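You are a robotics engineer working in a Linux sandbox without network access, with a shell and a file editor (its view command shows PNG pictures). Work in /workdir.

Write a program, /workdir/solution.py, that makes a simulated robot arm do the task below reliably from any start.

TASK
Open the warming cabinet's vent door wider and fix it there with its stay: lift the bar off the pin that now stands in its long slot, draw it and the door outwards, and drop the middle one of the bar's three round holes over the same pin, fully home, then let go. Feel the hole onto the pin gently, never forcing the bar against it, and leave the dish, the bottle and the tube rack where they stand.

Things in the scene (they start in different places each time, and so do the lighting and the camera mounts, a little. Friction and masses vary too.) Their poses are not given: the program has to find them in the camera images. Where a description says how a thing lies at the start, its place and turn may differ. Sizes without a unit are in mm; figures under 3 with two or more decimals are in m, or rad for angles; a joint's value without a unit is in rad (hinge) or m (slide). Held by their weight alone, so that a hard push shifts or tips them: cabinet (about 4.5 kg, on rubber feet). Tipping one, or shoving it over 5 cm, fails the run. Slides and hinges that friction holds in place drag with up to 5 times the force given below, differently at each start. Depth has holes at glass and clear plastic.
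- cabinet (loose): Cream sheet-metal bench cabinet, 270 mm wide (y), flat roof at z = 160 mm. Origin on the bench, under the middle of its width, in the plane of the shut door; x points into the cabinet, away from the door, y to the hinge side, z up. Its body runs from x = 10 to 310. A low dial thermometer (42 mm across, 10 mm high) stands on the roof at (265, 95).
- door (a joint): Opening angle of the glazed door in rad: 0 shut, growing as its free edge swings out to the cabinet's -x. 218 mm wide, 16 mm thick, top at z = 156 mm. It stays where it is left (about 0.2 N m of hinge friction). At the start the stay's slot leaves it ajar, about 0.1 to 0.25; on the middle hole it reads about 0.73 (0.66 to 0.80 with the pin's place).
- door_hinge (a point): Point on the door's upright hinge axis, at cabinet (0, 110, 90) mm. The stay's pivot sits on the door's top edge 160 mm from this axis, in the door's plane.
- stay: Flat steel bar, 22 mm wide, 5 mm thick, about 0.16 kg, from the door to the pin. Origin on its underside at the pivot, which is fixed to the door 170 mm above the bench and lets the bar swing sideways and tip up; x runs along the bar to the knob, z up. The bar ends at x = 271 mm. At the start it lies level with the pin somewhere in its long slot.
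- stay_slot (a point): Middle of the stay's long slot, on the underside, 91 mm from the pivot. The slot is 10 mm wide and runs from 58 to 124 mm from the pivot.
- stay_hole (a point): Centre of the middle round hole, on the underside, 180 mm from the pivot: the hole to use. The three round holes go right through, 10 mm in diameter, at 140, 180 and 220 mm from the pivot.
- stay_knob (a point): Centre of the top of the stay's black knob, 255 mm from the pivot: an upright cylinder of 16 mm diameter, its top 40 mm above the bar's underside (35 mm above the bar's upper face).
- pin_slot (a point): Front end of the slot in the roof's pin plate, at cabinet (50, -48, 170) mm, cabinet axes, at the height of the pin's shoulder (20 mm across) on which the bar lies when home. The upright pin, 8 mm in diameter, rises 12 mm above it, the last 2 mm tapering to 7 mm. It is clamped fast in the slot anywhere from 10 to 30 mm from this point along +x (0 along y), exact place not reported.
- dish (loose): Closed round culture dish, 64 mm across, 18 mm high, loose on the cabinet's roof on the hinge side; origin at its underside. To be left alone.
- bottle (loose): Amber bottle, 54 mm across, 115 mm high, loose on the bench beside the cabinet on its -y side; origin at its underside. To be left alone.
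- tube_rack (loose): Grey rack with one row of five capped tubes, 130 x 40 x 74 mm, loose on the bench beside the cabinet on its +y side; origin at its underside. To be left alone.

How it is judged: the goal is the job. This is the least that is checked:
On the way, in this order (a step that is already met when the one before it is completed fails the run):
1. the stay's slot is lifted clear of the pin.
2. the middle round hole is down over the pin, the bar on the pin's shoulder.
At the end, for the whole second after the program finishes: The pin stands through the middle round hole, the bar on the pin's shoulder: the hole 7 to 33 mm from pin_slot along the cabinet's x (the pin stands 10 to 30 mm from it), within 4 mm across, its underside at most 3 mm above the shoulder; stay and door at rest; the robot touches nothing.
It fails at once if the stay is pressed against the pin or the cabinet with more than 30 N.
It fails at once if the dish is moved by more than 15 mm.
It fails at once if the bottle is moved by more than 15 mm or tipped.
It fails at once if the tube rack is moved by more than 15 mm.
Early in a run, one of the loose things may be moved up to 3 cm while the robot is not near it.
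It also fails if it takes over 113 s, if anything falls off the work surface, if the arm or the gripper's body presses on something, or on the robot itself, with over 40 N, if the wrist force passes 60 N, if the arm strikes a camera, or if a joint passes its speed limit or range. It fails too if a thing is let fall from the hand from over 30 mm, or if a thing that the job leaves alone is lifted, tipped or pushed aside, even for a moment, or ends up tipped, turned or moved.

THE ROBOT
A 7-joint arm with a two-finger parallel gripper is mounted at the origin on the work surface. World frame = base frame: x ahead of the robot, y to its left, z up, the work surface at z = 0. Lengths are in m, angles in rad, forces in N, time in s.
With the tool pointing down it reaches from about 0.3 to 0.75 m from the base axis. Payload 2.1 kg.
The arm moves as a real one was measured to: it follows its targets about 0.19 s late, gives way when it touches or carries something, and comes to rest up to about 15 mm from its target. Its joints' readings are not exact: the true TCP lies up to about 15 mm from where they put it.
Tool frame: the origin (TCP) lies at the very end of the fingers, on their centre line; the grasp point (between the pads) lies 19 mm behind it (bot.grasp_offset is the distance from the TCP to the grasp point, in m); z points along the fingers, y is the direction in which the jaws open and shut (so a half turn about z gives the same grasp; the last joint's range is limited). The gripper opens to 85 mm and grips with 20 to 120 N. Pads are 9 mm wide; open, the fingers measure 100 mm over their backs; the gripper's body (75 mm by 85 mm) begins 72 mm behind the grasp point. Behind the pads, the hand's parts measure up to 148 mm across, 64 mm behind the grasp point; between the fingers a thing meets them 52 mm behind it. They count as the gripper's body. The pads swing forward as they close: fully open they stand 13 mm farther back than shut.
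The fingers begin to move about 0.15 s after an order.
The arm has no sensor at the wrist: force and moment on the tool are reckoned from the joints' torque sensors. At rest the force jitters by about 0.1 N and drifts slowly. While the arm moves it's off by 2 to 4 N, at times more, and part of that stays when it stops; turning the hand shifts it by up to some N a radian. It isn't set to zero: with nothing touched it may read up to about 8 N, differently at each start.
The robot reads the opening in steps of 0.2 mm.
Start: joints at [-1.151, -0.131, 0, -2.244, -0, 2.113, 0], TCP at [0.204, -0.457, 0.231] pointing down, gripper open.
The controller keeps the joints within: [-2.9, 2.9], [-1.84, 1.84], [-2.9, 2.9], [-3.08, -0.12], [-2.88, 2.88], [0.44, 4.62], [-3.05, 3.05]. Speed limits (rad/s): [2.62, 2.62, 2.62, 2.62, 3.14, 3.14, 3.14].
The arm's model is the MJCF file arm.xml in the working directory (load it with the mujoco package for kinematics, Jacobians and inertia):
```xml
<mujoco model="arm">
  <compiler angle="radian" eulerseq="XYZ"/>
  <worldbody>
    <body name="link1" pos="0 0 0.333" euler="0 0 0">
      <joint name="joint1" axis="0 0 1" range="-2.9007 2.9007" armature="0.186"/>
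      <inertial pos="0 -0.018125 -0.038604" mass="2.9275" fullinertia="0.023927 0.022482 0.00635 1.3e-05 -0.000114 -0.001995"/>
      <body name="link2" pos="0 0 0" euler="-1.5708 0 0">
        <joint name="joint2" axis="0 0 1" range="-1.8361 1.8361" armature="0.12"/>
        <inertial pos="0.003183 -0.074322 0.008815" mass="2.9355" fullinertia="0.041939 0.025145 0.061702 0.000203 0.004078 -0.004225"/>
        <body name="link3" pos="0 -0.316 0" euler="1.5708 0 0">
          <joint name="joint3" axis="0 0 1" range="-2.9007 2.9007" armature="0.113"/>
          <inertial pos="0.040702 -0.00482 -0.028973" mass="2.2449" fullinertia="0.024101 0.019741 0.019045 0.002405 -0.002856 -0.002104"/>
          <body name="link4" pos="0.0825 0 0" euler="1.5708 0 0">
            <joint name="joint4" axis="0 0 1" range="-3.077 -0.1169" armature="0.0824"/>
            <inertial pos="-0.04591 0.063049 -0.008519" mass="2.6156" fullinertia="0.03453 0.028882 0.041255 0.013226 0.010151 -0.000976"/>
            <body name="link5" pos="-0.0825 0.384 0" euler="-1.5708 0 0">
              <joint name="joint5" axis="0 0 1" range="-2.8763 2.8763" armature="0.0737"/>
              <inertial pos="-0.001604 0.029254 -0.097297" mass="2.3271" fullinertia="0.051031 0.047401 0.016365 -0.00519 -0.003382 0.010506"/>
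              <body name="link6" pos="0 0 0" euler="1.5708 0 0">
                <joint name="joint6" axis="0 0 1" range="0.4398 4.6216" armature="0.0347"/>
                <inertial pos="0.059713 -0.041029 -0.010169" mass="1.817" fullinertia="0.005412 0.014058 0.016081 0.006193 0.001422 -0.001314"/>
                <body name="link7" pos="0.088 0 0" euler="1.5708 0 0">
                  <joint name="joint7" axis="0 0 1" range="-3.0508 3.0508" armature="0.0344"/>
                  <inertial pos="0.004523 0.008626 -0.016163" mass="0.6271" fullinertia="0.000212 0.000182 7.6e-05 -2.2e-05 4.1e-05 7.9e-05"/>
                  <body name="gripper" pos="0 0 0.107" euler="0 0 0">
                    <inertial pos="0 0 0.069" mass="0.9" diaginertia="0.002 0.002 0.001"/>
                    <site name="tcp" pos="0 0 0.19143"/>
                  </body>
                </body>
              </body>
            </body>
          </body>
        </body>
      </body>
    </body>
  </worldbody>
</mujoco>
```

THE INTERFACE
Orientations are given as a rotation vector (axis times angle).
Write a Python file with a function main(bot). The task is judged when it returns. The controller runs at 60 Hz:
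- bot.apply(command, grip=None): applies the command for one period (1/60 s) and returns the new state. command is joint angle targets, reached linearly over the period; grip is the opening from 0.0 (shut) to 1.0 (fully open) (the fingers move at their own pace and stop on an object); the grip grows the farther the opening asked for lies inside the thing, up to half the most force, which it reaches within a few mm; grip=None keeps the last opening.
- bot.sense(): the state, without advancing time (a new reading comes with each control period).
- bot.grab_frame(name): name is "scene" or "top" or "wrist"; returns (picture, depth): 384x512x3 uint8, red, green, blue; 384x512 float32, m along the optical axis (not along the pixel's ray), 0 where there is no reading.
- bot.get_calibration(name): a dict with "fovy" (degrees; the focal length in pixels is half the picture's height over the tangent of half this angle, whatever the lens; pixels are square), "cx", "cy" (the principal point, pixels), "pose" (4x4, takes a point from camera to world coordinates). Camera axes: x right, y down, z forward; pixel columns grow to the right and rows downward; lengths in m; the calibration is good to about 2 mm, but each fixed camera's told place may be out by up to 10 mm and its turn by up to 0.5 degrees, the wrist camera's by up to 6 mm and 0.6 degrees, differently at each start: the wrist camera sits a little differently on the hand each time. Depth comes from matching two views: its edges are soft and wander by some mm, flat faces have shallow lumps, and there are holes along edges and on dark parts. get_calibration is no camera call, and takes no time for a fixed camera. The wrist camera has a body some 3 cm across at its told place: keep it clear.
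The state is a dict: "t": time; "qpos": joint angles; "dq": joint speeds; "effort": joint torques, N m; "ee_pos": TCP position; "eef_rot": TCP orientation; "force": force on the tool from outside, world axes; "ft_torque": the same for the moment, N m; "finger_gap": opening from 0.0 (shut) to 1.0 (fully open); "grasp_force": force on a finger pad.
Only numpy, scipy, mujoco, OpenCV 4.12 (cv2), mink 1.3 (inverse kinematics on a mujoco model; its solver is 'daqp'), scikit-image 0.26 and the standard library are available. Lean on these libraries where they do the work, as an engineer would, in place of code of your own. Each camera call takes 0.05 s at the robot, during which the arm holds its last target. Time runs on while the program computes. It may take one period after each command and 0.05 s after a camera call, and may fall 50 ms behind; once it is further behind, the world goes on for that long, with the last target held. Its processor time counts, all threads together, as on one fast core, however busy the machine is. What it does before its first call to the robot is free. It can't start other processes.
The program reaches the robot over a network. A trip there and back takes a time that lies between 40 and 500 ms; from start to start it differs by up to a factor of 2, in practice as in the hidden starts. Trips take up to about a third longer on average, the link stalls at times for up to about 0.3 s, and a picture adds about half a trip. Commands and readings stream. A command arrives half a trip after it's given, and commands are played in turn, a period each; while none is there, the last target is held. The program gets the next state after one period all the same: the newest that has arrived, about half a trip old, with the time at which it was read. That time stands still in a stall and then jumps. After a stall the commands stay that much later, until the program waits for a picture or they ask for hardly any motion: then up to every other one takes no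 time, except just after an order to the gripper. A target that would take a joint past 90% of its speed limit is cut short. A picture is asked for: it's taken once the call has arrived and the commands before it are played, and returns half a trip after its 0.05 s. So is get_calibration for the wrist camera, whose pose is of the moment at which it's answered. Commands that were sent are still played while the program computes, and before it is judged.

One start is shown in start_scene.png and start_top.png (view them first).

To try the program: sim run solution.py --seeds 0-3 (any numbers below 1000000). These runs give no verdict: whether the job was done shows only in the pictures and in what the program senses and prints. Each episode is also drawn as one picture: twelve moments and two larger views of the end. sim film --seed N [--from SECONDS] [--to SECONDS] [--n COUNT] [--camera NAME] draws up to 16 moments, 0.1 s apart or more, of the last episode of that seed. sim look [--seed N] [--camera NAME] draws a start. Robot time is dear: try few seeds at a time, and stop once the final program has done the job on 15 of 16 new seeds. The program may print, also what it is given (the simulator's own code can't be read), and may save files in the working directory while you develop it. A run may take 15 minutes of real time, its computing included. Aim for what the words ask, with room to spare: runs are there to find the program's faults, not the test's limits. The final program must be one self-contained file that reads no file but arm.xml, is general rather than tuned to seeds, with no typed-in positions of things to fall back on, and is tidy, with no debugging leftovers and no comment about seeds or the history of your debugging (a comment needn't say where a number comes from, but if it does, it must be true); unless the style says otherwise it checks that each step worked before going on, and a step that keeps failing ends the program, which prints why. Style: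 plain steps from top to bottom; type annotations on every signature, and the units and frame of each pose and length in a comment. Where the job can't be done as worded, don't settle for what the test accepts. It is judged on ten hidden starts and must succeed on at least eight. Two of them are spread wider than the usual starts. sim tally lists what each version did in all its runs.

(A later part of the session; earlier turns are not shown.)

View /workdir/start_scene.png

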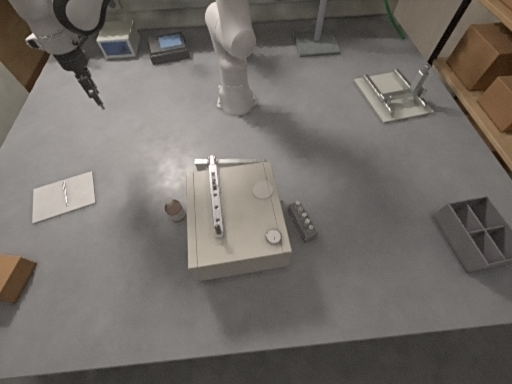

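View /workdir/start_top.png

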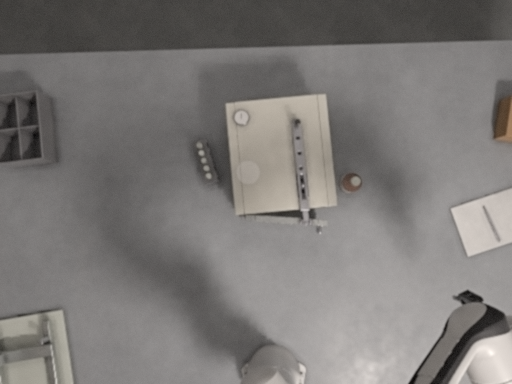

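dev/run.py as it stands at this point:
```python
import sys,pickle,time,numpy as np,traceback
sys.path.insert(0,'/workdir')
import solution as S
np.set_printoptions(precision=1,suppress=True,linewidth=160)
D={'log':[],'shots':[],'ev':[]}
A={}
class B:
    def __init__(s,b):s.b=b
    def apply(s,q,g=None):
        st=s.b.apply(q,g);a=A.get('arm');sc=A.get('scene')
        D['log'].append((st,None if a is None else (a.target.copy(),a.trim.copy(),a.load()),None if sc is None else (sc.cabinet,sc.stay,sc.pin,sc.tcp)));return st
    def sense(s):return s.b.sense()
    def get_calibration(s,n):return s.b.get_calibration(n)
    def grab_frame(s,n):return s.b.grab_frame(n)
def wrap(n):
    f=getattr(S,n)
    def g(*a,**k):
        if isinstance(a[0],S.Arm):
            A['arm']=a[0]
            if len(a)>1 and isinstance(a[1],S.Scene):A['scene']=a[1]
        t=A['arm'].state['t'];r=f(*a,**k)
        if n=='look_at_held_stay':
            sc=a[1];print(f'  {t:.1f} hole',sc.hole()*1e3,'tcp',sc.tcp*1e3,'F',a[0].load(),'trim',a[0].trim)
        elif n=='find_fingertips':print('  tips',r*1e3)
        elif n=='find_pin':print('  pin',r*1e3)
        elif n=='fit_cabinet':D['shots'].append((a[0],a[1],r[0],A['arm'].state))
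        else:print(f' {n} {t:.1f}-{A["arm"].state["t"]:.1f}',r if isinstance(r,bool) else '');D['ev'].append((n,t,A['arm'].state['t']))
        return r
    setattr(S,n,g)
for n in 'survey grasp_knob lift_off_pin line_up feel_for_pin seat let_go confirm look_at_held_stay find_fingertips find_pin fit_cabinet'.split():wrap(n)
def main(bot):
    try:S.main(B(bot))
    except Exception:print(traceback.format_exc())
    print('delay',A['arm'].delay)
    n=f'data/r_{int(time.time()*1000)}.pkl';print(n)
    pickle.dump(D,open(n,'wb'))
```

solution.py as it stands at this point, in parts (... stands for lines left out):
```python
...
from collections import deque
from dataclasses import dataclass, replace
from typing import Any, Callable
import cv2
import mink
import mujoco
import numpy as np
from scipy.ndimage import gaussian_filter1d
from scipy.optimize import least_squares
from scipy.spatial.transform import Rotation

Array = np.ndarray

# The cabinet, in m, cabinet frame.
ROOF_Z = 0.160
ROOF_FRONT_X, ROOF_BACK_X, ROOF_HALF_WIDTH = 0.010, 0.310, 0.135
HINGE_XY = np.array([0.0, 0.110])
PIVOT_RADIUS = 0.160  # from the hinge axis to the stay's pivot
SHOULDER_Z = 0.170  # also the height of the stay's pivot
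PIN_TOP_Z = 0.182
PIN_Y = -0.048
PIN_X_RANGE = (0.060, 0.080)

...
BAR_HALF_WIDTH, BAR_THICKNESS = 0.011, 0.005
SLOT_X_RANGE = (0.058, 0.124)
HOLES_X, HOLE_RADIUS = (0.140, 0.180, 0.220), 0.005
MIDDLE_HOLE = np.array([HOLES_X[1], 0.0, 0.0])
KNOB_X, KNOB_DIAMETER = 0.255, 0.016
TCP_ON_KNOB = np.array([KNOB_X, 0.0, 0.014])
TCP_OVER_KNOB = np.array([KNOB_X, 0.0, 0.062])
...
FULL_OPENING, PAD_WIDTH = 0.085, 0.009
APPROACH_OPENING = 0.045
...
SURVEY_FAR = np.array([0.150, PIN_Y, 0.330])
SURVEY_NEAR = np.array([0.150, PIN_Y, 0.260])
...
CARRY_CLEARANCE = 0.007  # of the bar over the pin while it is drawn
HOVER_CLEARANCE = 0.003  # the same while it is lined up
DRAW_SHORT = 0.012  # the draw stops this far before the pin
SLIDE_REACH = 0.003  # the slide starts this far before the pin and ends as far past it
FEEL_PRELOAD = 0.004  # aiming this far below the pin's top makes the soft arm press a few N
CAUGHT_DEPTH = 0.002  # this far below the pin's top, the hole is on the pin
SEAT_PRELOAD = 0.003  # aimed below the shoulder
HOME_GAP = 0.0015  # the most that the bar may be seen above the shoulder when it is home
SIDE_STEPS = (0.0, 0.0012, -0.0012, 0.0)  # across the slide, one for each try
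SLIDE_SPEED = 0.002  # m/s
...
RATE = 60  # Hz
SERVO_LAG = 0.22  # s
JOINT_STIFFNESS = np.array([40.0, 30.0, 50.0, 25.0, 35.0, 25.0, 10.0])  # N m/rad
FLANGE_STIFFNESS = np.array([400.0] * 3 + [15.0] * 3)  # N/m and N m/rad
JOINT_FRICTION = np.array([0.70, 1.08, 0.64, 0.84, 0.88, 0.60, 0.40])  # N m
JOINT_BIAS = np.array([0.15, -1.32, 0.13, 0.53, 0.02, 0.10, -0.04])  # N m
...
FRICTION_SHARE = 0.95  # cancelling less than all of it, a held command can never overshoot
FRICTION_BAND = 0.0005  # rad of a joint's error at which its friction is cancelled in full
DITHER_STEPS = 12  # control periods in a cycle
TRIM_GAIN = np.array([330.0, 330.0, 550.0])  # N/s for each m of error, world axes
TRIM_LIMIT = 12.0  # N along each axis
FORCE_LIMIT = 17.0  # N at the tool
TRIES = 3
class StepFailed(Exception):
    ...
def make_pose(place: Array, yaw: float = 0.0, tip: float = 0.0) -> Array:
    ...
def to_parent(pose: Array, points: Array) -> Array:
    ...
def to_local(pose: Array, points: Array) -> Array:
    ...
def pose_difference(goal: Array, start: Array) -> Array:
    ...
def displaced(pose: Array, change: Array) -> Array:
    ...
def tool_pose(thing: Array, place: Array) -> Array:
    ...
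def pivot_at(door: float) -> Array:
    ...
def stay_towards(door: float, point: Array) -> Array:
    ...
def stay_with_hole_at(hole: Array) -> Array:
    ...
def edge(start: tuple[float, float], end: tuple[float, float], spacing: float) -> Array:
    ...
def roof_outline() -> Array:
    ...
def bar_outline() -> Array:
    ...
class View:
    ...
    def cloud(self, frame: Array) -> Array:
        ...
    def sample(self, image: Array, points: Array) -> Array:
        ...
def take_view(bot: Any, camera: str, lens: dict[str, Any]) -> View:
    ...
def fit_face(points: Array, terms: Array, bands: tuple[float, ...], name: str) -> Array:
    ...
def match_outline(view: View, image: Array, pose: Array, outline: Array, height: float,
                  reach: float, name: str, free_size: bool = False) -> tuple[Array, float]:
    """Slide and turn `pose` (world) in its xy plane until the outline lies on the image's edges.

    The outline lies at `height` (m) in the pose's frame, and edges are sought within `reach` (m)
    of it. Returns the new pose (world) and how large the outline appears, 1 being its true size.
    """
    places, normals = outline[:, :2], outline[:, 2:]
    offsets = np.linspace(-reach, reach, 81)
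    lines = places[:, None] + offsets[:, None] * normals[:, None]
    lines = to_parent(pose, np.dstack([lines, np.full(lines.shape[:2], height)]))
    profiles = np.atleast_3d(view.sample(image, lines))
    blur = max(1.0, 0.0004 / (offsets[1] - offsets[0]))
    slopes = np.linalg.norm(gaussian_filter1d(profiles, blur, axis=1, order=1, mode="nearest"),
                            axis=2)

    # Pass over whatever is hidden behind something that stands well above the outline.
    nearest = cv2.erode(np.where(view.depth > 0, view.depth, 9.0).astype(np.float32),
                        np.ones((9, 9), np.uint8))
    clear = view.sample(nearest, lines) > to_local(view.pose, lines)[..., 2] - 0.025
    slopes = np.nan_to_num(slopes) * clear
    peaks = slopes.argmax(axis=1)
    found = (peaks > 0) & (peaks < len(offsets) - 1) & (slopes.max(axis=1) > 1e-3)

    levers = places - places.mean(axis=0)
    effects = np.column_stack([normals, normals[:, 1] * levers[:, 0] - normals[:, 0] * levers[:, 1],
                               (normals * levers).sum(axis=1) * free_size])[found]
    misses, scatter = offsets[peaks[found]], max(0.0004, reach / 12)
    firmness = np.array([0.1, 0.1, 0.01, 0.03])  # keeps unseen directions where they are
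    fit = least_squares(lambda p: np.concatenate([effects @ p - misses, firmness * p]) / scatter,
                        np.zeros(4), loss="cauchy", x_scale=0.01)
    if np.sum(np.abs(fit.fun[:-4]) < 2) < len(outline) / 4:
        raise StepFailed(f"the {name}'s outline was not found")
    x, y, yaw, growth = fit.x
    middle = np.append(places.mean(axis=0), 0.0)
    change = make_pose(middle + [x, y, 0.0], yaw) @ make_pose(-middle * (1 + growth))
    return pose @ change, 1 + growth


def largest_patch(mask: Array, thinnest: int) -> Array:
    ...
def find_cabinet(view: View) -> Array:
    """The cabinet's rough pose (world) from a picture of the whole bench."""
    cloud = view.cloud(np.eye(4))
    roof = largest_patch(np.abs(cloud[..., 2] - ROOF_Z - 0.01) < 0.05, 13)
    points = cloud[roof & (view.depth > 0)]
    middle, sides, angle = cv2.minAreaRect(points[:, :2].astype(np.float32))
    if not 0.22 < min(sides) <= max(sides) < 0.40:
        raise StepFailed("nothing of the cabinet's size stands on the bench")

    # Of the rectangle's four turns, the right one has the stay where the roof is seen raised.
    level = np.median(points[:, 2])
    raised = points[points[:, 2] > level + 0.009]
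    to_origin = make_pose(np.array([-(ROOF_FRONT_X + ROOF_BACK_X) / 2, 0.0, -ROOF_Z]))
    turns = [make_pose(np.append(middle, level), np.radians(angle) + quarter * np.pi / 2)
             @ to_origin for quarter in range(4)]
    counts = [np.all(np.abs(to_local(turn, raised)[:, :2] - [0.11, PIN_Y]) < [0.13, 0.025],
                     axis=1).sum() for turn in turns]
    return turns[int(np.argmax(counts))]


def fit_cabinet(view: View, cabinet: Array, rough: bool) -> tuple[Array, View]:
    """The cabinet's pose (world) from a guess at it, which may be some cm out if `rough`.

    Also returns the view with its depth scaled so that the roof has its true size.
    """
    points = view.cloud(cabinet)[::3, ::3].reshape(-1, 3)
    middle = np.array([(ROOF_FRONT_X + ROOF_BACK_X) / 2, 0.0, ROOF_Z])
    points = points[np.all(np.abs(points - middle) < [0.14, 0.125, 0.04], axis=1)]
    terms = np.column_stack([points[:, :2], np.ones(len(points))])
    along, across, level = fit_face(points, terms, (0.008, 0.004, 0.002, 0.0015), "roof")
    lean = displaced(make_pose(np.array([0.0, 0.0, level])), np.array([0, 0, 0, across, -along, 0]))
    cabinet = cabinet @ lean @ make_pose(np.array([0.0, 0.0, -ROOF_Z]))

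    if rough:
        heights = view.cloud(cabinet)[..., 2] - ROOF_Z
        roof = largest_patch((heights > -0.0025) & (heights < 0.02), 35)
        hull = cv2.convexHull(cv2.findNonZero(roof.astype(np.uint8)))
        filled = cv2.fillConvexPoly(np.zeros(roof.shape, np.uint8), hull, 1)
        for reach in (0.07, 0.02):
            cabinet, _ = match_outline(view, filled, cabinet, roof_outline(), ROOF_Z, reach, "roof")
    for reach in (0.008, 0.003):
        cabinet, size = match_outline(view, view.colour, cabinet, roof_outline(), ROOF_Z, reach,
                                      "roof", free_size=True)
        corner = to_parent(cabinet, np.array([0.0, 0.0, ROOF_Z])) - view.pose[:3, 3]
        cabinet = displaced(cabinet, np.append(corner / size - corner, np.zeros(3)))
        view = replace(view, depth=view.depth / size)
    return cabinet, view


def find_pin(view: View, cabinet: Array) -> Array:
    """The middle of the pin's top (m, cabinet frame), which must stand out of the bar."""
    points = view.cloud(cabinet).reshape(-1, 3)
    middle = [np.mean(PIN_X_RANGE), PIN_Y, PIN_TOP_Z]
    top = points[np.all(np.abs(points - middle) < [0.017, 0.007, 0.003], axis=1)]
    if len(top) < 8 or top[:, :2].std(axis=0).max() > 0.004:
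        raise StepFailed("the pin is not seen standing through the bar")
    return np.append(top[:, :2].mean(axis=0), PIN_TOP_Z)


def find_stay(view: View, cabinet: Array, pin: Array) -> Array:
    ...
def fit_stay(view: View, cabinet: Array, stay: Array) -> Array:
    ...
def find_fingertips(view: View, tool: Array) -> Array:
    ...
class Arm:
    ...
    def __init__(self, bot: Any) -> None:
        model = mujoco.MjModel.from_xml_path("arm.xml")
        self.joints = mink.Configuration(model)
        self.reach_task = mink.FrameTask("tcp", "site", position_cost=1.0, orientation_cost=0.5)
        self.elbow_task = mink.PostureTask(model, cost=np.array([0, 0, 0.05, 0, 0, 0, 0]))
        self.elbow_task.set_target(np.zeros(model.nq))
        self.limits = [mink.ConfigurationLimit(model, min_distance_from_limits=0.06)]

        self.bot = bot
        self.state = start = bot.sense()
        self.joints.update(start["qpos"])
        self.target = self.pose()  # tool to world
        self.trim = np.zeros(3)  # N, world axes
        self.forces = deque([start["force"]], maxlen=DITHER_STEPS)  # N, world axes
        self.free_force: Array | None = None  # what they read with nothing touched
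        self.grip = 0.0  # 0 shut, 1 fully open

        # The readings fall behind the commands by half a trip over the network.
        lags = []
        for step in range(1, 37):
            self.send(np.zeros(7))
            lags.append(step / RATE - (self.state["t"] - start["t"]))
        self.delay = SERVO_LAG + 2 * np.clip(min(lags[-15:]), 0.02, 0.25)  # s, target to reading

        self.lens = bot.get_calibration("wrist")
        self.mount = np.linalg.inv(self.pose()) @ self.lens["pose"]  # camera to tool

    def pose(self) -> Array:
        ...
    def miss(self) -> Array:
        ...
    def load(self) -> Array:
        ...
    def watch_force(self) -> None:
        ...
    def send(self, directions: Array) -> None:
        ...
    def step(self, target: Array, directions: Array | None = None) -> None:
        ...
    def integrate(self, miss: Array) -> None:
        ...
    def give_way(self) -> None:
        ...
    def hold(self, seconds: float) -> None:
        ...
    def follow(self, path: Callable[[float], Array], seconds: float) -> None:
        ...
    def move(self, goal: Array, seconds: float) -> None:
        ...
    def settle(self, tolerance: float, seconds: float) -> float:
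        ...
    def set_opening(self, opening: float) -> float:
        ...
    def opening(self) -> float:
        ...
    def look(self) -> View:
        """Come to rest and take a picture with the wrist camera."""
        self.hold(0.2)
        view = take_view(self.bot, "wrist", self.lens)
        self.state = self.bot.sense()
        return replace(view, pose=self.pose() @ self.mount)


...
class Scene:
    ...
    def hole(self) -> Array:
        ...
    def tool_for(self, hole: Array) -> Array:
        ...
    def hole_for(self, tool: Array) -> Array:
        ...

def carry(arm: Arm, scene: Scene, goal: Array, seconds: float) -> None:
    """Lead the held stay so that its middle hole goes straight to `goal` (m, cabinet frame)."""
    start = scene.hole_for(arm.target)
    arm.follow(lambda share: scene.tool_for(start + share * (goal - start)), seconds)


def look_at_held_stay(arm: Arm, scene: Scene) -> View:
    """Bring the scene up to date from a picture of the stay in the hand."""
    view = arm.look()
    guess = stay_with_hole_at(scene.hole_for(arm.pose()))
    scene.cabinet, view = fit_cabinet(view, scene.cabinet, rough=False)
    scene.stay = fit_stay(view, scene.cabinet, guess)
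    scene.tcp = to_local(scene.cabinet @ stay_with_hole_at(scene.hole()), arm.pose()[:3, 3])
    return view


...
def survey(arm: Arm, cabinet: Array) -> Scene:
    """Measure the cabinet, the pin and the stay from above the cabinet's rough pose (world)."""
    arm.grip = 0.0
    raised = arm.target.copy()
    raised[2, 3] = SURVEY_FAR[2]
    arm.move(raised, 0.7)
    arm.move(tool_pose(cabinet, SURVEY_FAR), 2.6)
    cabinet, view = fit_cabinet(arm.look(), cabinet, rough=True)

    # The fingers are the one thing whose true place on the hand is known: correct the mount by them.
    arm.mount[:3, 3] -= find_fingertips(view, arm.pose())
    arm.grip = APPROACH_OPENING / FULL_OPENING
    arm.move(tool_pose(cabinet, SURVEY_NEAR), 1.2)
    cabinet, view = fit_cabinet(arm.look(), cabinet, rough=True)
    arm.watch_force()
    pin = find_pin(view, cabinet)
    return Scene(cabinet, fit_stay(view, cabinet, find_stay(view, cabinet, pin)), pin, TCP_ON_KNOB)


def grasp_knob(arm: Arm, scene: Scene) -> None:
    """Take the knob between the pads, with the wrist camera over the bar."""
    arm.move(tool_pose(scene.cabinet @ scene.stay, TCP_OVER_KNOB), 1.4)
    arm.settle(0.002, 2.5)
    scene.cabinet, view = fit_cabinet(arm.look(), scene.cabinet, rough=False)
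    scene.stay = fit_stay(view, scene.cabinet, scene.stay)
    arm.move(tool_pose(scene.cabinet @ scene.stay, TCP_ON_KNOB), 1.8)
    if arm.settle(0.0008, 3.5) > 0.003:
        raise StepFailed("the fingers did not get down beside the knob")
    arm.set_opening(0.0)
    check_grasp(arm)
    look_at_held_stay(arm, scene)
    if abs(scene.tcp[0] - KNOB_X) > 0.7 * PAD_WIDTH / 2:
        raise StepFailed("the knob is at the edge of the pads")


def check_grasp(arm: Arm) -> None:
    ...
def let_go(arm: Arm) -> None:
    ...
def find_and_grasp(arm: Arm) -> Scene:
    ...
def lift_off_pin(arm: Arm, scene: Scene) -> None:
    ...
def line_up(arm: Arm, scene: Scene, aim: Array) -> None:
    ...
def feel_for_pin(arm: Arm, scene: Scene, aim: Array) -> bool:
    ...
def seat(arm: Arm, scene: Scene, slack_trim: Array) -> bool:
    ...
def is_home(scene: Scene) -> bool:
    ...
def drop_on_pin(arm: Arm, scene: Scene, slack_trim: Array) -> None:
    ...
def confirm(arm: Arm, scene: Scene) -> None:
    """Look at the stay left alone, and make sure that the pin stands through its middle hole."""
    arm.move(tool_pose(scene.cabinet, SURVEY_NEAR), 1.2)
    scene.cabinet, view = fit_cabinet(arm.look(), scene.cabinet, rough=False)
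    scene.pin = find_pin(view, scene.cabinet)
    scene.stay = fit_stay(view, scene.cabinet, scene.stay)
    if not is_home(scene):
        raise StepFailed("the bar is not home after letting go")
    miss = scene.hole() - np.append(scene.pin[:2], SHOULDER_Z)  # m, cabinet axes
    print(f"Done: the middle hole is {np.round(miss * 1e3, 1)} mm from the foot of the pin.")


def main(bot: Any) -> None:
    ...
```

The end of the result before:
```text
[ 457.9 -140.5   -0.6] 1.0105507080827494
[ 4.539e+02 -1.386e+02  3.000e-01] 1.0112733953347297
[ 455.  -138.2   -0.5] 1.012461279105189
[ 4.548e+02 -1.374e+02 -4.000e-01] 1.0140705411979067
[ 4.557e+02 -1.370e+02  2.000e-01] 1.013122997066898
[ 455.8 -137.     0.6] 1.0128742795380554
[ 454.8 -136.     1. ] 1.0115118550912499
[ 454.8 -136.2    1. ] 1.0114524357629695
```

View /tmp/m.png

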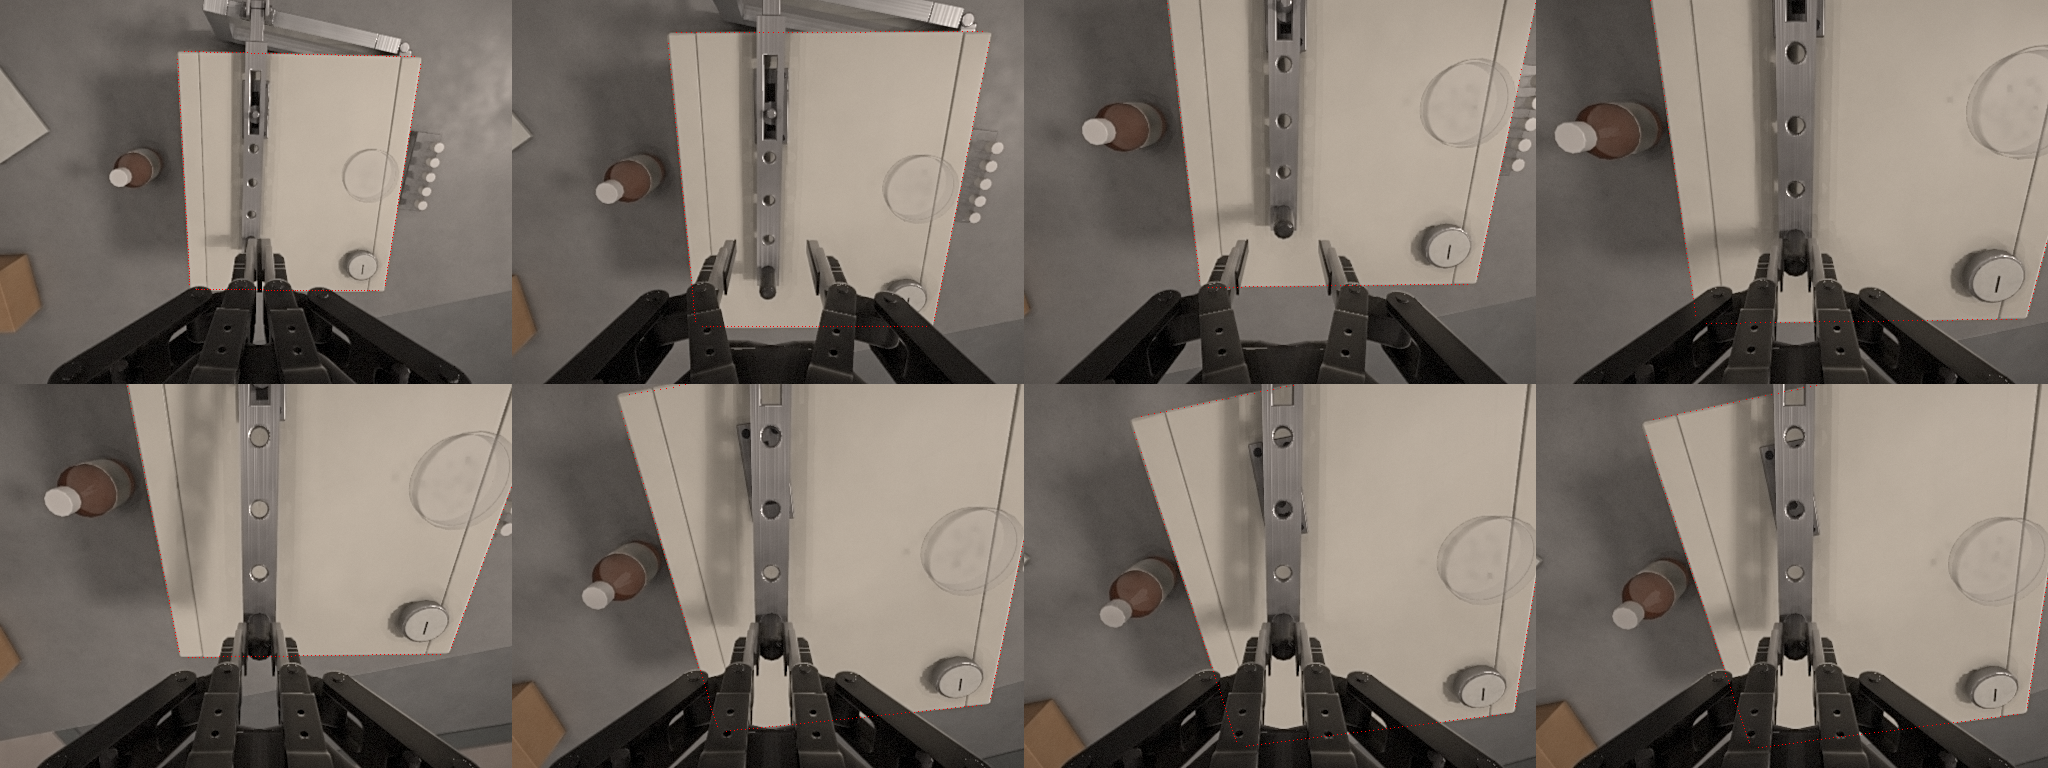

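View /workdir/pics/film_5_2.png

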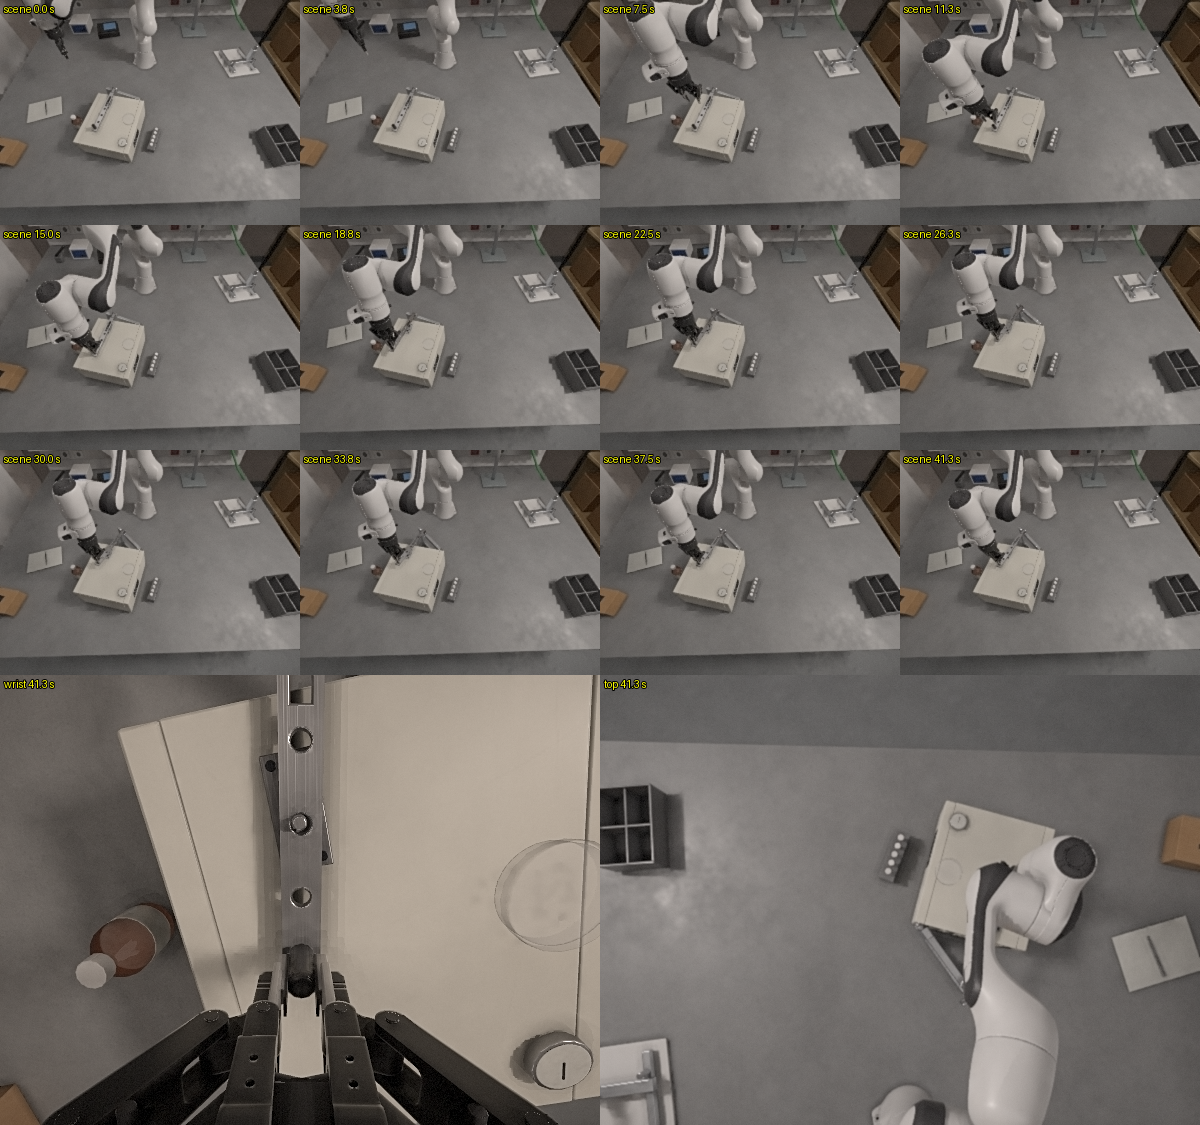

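```bash
cd /workdir; cat > dev/edit2.py <<'E'
s=open('solution.py').read()
def between(a,b,new):
    global s
    i=s.index(a);j=s.index(b,i);s=s[:i]+new+s[j:]
def rep(a,b):
    global s
    assert a in s,a
    s=s.replace(a,b)
between("def fit_cabinet(","def find_pin(",'''def level_on_roof(view: View, cabinet: Array) -> Array:
    """The cabinet's pose (world), raised and leant from a guess at it to lie in the seen roof."""
    points = view.cloud(cabinet)[::3, ::3].reshape(-1, 3)
    points = points[np.all(np.abs(points - ROOF_MIDDLE) < [0.14, 0.125, 0.04], axis=1)]
    terms = np.column_stack([points[:, :2], np.ones(len(points))])
    along, across, level = fit_face(points, terms, (0.008, 0.004, 0.002, 0.0015), "roof")
    lean = displaced(np.eye(4), np.array([0.0, 0.0, level, across, -along, 0.0]))
    return cabinet @ lean @ make_pose(np.array([0.0, 0.0, -ROOF_Z]))


def measure_roof(view: View, cabinet: Array) -> tuple[Array, float]:
    """The cabinet's pose (world) from a guess that may be some cm out, with all the roof in view.

    Also returns how large the depth makes the roof appear, 1 being its true size.
    """
    cabinet = level_on_roof(view, cabinet)
    heights = view.cloud(cabinet)[..., 2] - ROOF_Z
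    roof = largest_patch((heights > -0.0025) & (heights < 0.02), 35)
    hull = cv2.convexHull(cv2.findNonZero(roof.astype(np.uint8)))
    filled = cv2.fillConvexPoly(np.zeros(roof.shape, np.uint8), hull, 1)
    for reach in (0.07, 0.02):
        cabinet, _ = match_outline(view, filled, cabinet, roof_outline(), ROOF_Z, reach, "roof")
    return match_outline(view, view.colour, cabinet, roof_outline(), ROOF_Z, 0.006, "roof",
                         free_size=True)


def fit_cabinet(view: View, cabinet: Array) -> Array:
    """The cabinet's pose (world) from a guess at it that is good to some mm."""
    cabinet = level_on_roof(view, cabinet)
    for reach in (0.010, 0.003):
        cabinet, _ = match_outline(view, view.colour, cabinet, roof_outline(), ROOF_Z, reach, "roof")
    return cabinet


''')
rep("HINGE_XY = np","ROOF_MIDDLE = np.array([(ROOF_FRONT_X + ROOF_BACK_X) / 2, 0.0, ROOF_Z])\nHINGE_XY = np")
between("    to_origin = make_pose","    counts =",'''    turns = [make_pose(np.append(middle, level), np.radians(angle) + quarter * np.pi / 2)
             @ make_pose(-ROOF_MIDDLE) for quarter in range(4)]
''')
rep("< len(outline) / 4:","< max(30, 0.4 * len(misses)):")
rep("make_pose(-middle * (1 + growth))","make_pose(-middle)")
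rep("""  # camera to tool
""","""  # camera to tool
        self.depth_scale = 1.0  # true depth over the wrist camera's reading
""")
rep("return replace(view, pose=self.pose() @ self.mount)","return replace(view, depth=view.depth * self.depth_scale, pose=self.pose() @ self.mount)")
rep("scene.cabinet, view = fit_cabinet(view, scene.cabinet, rough=False)","scene.cabinet = fit_cabinet(view, scene.cabinet)")
rep("    scene.cabinet, view = fit_cabinet(arm.look(), scene.cabinet, rough=False)","    view = arm.look()\n    scene.cabinet = fit_cabinet(view, scene.cabinet)")
rep("cabinet, view = fit_cabinet(arm.look(), cabinet, rough=True)","cabinet, view = look_at_roof(arm, cabinet)")
rep("def look_at_held_stay(arm: Arm, scene: Scene) -> View:",'''def look_at_roof(arm: Arm, cabinet: Array) -> tuple[Array, View]:
    """The cabinet's pose (world) from a rough one, and the picture that it was measured in.

    The roof's known size also corrects the scale of the wrist camera's depth.
    """
    view = arm.look()
    cabinet, size = measure_roof(view, cabinet)
    arm.depth_scale /= size
    view = replace(view, depth=view.depth / size)
    return fit_cabinet(view, cabinet), view


def look_at_held_stay(arm: Arm, scene: Scene) -> None:''')
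rep("arm.pose()[:3, 3])\n    return view\n","arm.pose()[:3, 3])\n")
open('solution.py','w').write(s)
E
python dev/edit2.py; python - <<'E'
s=open('/workdir/dev/run.py').read()
s=s.replace("t=A['arm'].state['t'];r=f(*a,**k)","t=A['arm'].state['t']\n        if n=='fit_cabinet':D['shots'].append([a[0],a[1],None,A['arm'].state])\n        r=f(*a,**k)").replace("D['shots'].append((a[0],a[1],r[0],A['arm'].state))","D['shots'][-1][2]=r").replace("print('delay',A['arm'].delay)","print('delay',A['arm'].delay,'scale',A['arm'].depth_scale)")
open('/workdir/dev/run.py','w').write(s)
E
sed -i 's/c2,v2=fit_cabinet(v,c,False);.*/print((fit_cabinet(v,c)[:3,3]*1e3).round(1))/' dev/ov.py
sim run dev/run.py --seeds 3-6
```

```text
seed 3: ran (48.67 s, 0.4 s of it while the program computed)
  peaks (forces smoothed over 0.04 s; joint_speed as a share of its limit): {'wrist_N': 6.18, 'joint_speed': 0.25}
  printed:
      tips [-1.3  0.6 -2.3]
      pin [ 68.6 -49.3 182. ]
     survey 0.5-8.8 
      15.6 hole [164.7 -45.7 169.9] tcp [255.7   0.5  13.8] F [-0.5  1.4  1.4] trim [0.1 0.  0.1]
     grasp_knob 8.8-16.3 
      19.6 hole [160.2 -45.7 209. ] tcp [256.8   0.1  13.6] F [ 1.9 -0.3 -2.6] trim [-0.1  0.1  0.2]
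    Lifted the bar 6.5 mm clear of the pin.
     lift_off_pin 16.3-20.3 
      28.0 hole [ 82.1 -49.2 188. ] tcp [255.9   0.7  13.7] F [ 5.5 -1.3 -1.4] trim [-3.9  1.  -0.3]
      33.5 hole [ 72.9 -48.4 184.9] tcp [255.9   0.6  13.7] F [ 6.3 -0.6 -1.2] trim [-4.6  1.2  0.5]
    Lined up to [ 1.4 -0.4 -0.1] mm.
     line_up 20.3-34.2 
     feel_for_pin 34.2-38.0 True
      41.1 hole [ 66.9 -48.1 170.1] tcp [256.5   0.9  13.8] F [-3.  -0.5  2.7] trim [0.1 0.  0.4]
     seat 38.0-41.8 True
     let_go 41.8-44.7 
      pin [ 68.8 -49.2 182. ]
    Done: the middle hole is [-1.6  1.5  0.2] mm from the foot of the pin.
     confirm 44.7-47.1 
    delay 0.5199333333333332 scale 1.015156299263962
    data/r_1799214583042.pkl
seed 4: ran (50.21 s, 0.45 s of it while the program computed)
  peaks (forces smoothed over 0.04 s; joint_speed as a share of its limit): {'wrist_N': 7.02, 'joint_speed': 0.27}
  printed:
      tips [-3.1 -1.   1.4]
      pin [ 67.8 -47.9 182. ]
     survey 0.4-9.2 
      16.1 hole [150.7 -51.4 170. ] tcp [256.3   1.6  14. ] F [ 0.2 -1.2  1.2] trim [0.1 0.  0.1]
     grasp_knob 9.2-16.9 
      20.2 hole [148.9 -51.9 204.2] tcp [255.7   1.5  13.8] F [ 0.2 -1.4 -2.1] trim [-0.1  0.1  0.1]
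    Lifted the bar 6.4 mm clear of the pin.
     lift_off_pin 16.9-21.0 
      28.4 hole [ 81.6 -49.2 187.8] tcp [255.6   1.8  13.8] F [ 3.9 -4.8  1.2] trim [-3.9  2.5 -0.8]
      34.3 hole [ 71.8 -48.5 184.9] tcp [255.5   1.7  13.8] F [ 3.6 -3.3 -2.2] trim [-4.5  2.9  0. ]
    Lined up to [ 1.  -0.5 -0.1] mm.
     line_up 21.0-35.0 
     feel_for_pin 35.0-39.2 True
      42.4 hole [ 65.6 -47.8 170.1] tcp [256.5   1.8  13.9] F [-4.  -2.3  2.4] trim [ 0.1  0.  -0. ]
     seat 39.2-43.2 True
     let_go 43.2-46.1 
      pin [ 68. -48. 182.]
    Done: the middle hole is [-1.6  0.7  0.1] mm from the foot of the pin.
     confirm 46.1-48.6 
    delay 0.5532666666666667 scale 1.0071823806006592
    data/r_1799214585920.pkl
seed 5: ran (51.55 s, 0.45 s of it while the program computed)
  peaks (forces smoothed over 0.04 s; joint_speed as a share of its limit): {'wrist_N': 4.7, 'joint_speed': 0.35}
  printed:
      tips [-5.4 -1.9  3.1]
      pin [ 68.1 -48.4 182. ]
     survey 0.4-9.7 
      17.0 hole [165.7 -45.7 170. ] tcp [256.2   1.3  13.8] F [-2.2  0.1  1.2] trim [0.1 0.1 0.1]
     grasp_knob 9.7-17.9 
      21.3 hole [161.7 -46.5 209.9] tcp [256.2   1.1  13.7] F [ 0.5 -1.5 -3. ] trim [-0.   0.2  0.1]
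    Lifted the bar 6.5 mm clear of the pin.
     lift_off_pin 17.9-22.2 
      29.7 hole [ 81.3 -49.  187.8] tcp [255.8   1.7  13.8] F [ 2.5 -1.  -0.8] trim [-2.2  1.3 -0.5]
      34.6 hole [ 71.5 -48.2 184.9] tcp [255.9   1.6  13.7] F [ 2.3 -1.3 -2. ] trim [-2.2  1.5  0.5]
    Lined up to [ 0.4 -0.2 -0.1] mm.
     line_up 22.2-35.5 
     feel_for_pin 35.5-40.0 True
      43.3 hole [ 65.9 -48.2 170.2] tcp [256.5   2.1  13.8] F [-2.8 -0.4  1.1] trim [0.1 0.1 0.4]
     seat 40.0-44.2 True
     let_go 44.2-47.2 
      pin [ 68.3 -48.5 182. ]
    Done: the middle hole is [-1.8  0.9  0.2] mm from the foot of the pin.
     confirm 47.2-49.9 
    delay 0.6199333333333332 scale 1.0119638168236689
    data/r_1799214586242.pkl
seed 6: ran (46.09 s, 0.44 s of it while the program computed)
  peaks (forces smoothed over 0.04 s; joint_speed as a share of its limit): {'wrist_N': 5.63, 'joint_speed': 0.25}
  printed:
      tips [-0.4 -1.4 -3.1]
      pin [ 73.1 -48.1 182. ]
     survey 0.5-8.6 
      15.1 hole [142.9 -53.2 170.1] tcp [255.7   1.   14. ] F [-0.6 -1.5 -0.3] trim [0.1 0.  0.1]
     grasp_knob 8.6-15.8 
      19.0 hole [140.5 -53.6 200.2] tcp [255.6   0.8  13.8] F [ 0.8 -1.3 -4.1] trim [-0.   0.1  0.2]
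    Lifted the bar 6.6 mm clear of the pin.
     lift_off_pin 15.8-19.7 
      26.3 hole [ 85.1 -48.4 187.8] tcp [255.8   1.   13.9] F [ 4.9 -2.5 -0.6] trim [-3.3  1.4 -0.6]
      30.8 hole [ 76.5 -48.4 184.9] tcp [256.    1.2  13.8] F [ 5.  -2.6 -2. ] trim [-3.6  1.6 -0. ]
    Lined up to [ 0.4 -0.4 -0.1] mm.
     line_up 19.7-31.4 
     feel_for_pin 31.4-35.8 True
      38.7 hole [ 70.7 -48.8 170.1] tcp [256.2   1.3  13.9] F [-2.3 -0.9  1.3] trim [ 0.1  0.  -0. ]
     seat 35.8-39.4 True
     let_go 39.4-42.1 
      pin [ 73.2 -48.6 182. ]
    Done: the middle hole is [-1.9  1.   0.1] mm from the foot of the pin.
     confirm 42.1-44.5 
    delay 0.4865999999999999 scale 1.012978293466333
    data/r_1799214579737.pkl
seed 3 drawn, picture: /workdir/pics/film_9_3.png
seed 4 drawn, picture: /workdir/pics/film_9_4.png
seed 5 drawn, picture: /workdir/pics/film_9_5.png
seed 6 drawn, picture: /workdir/pics/film_9_6.png
4 run
```

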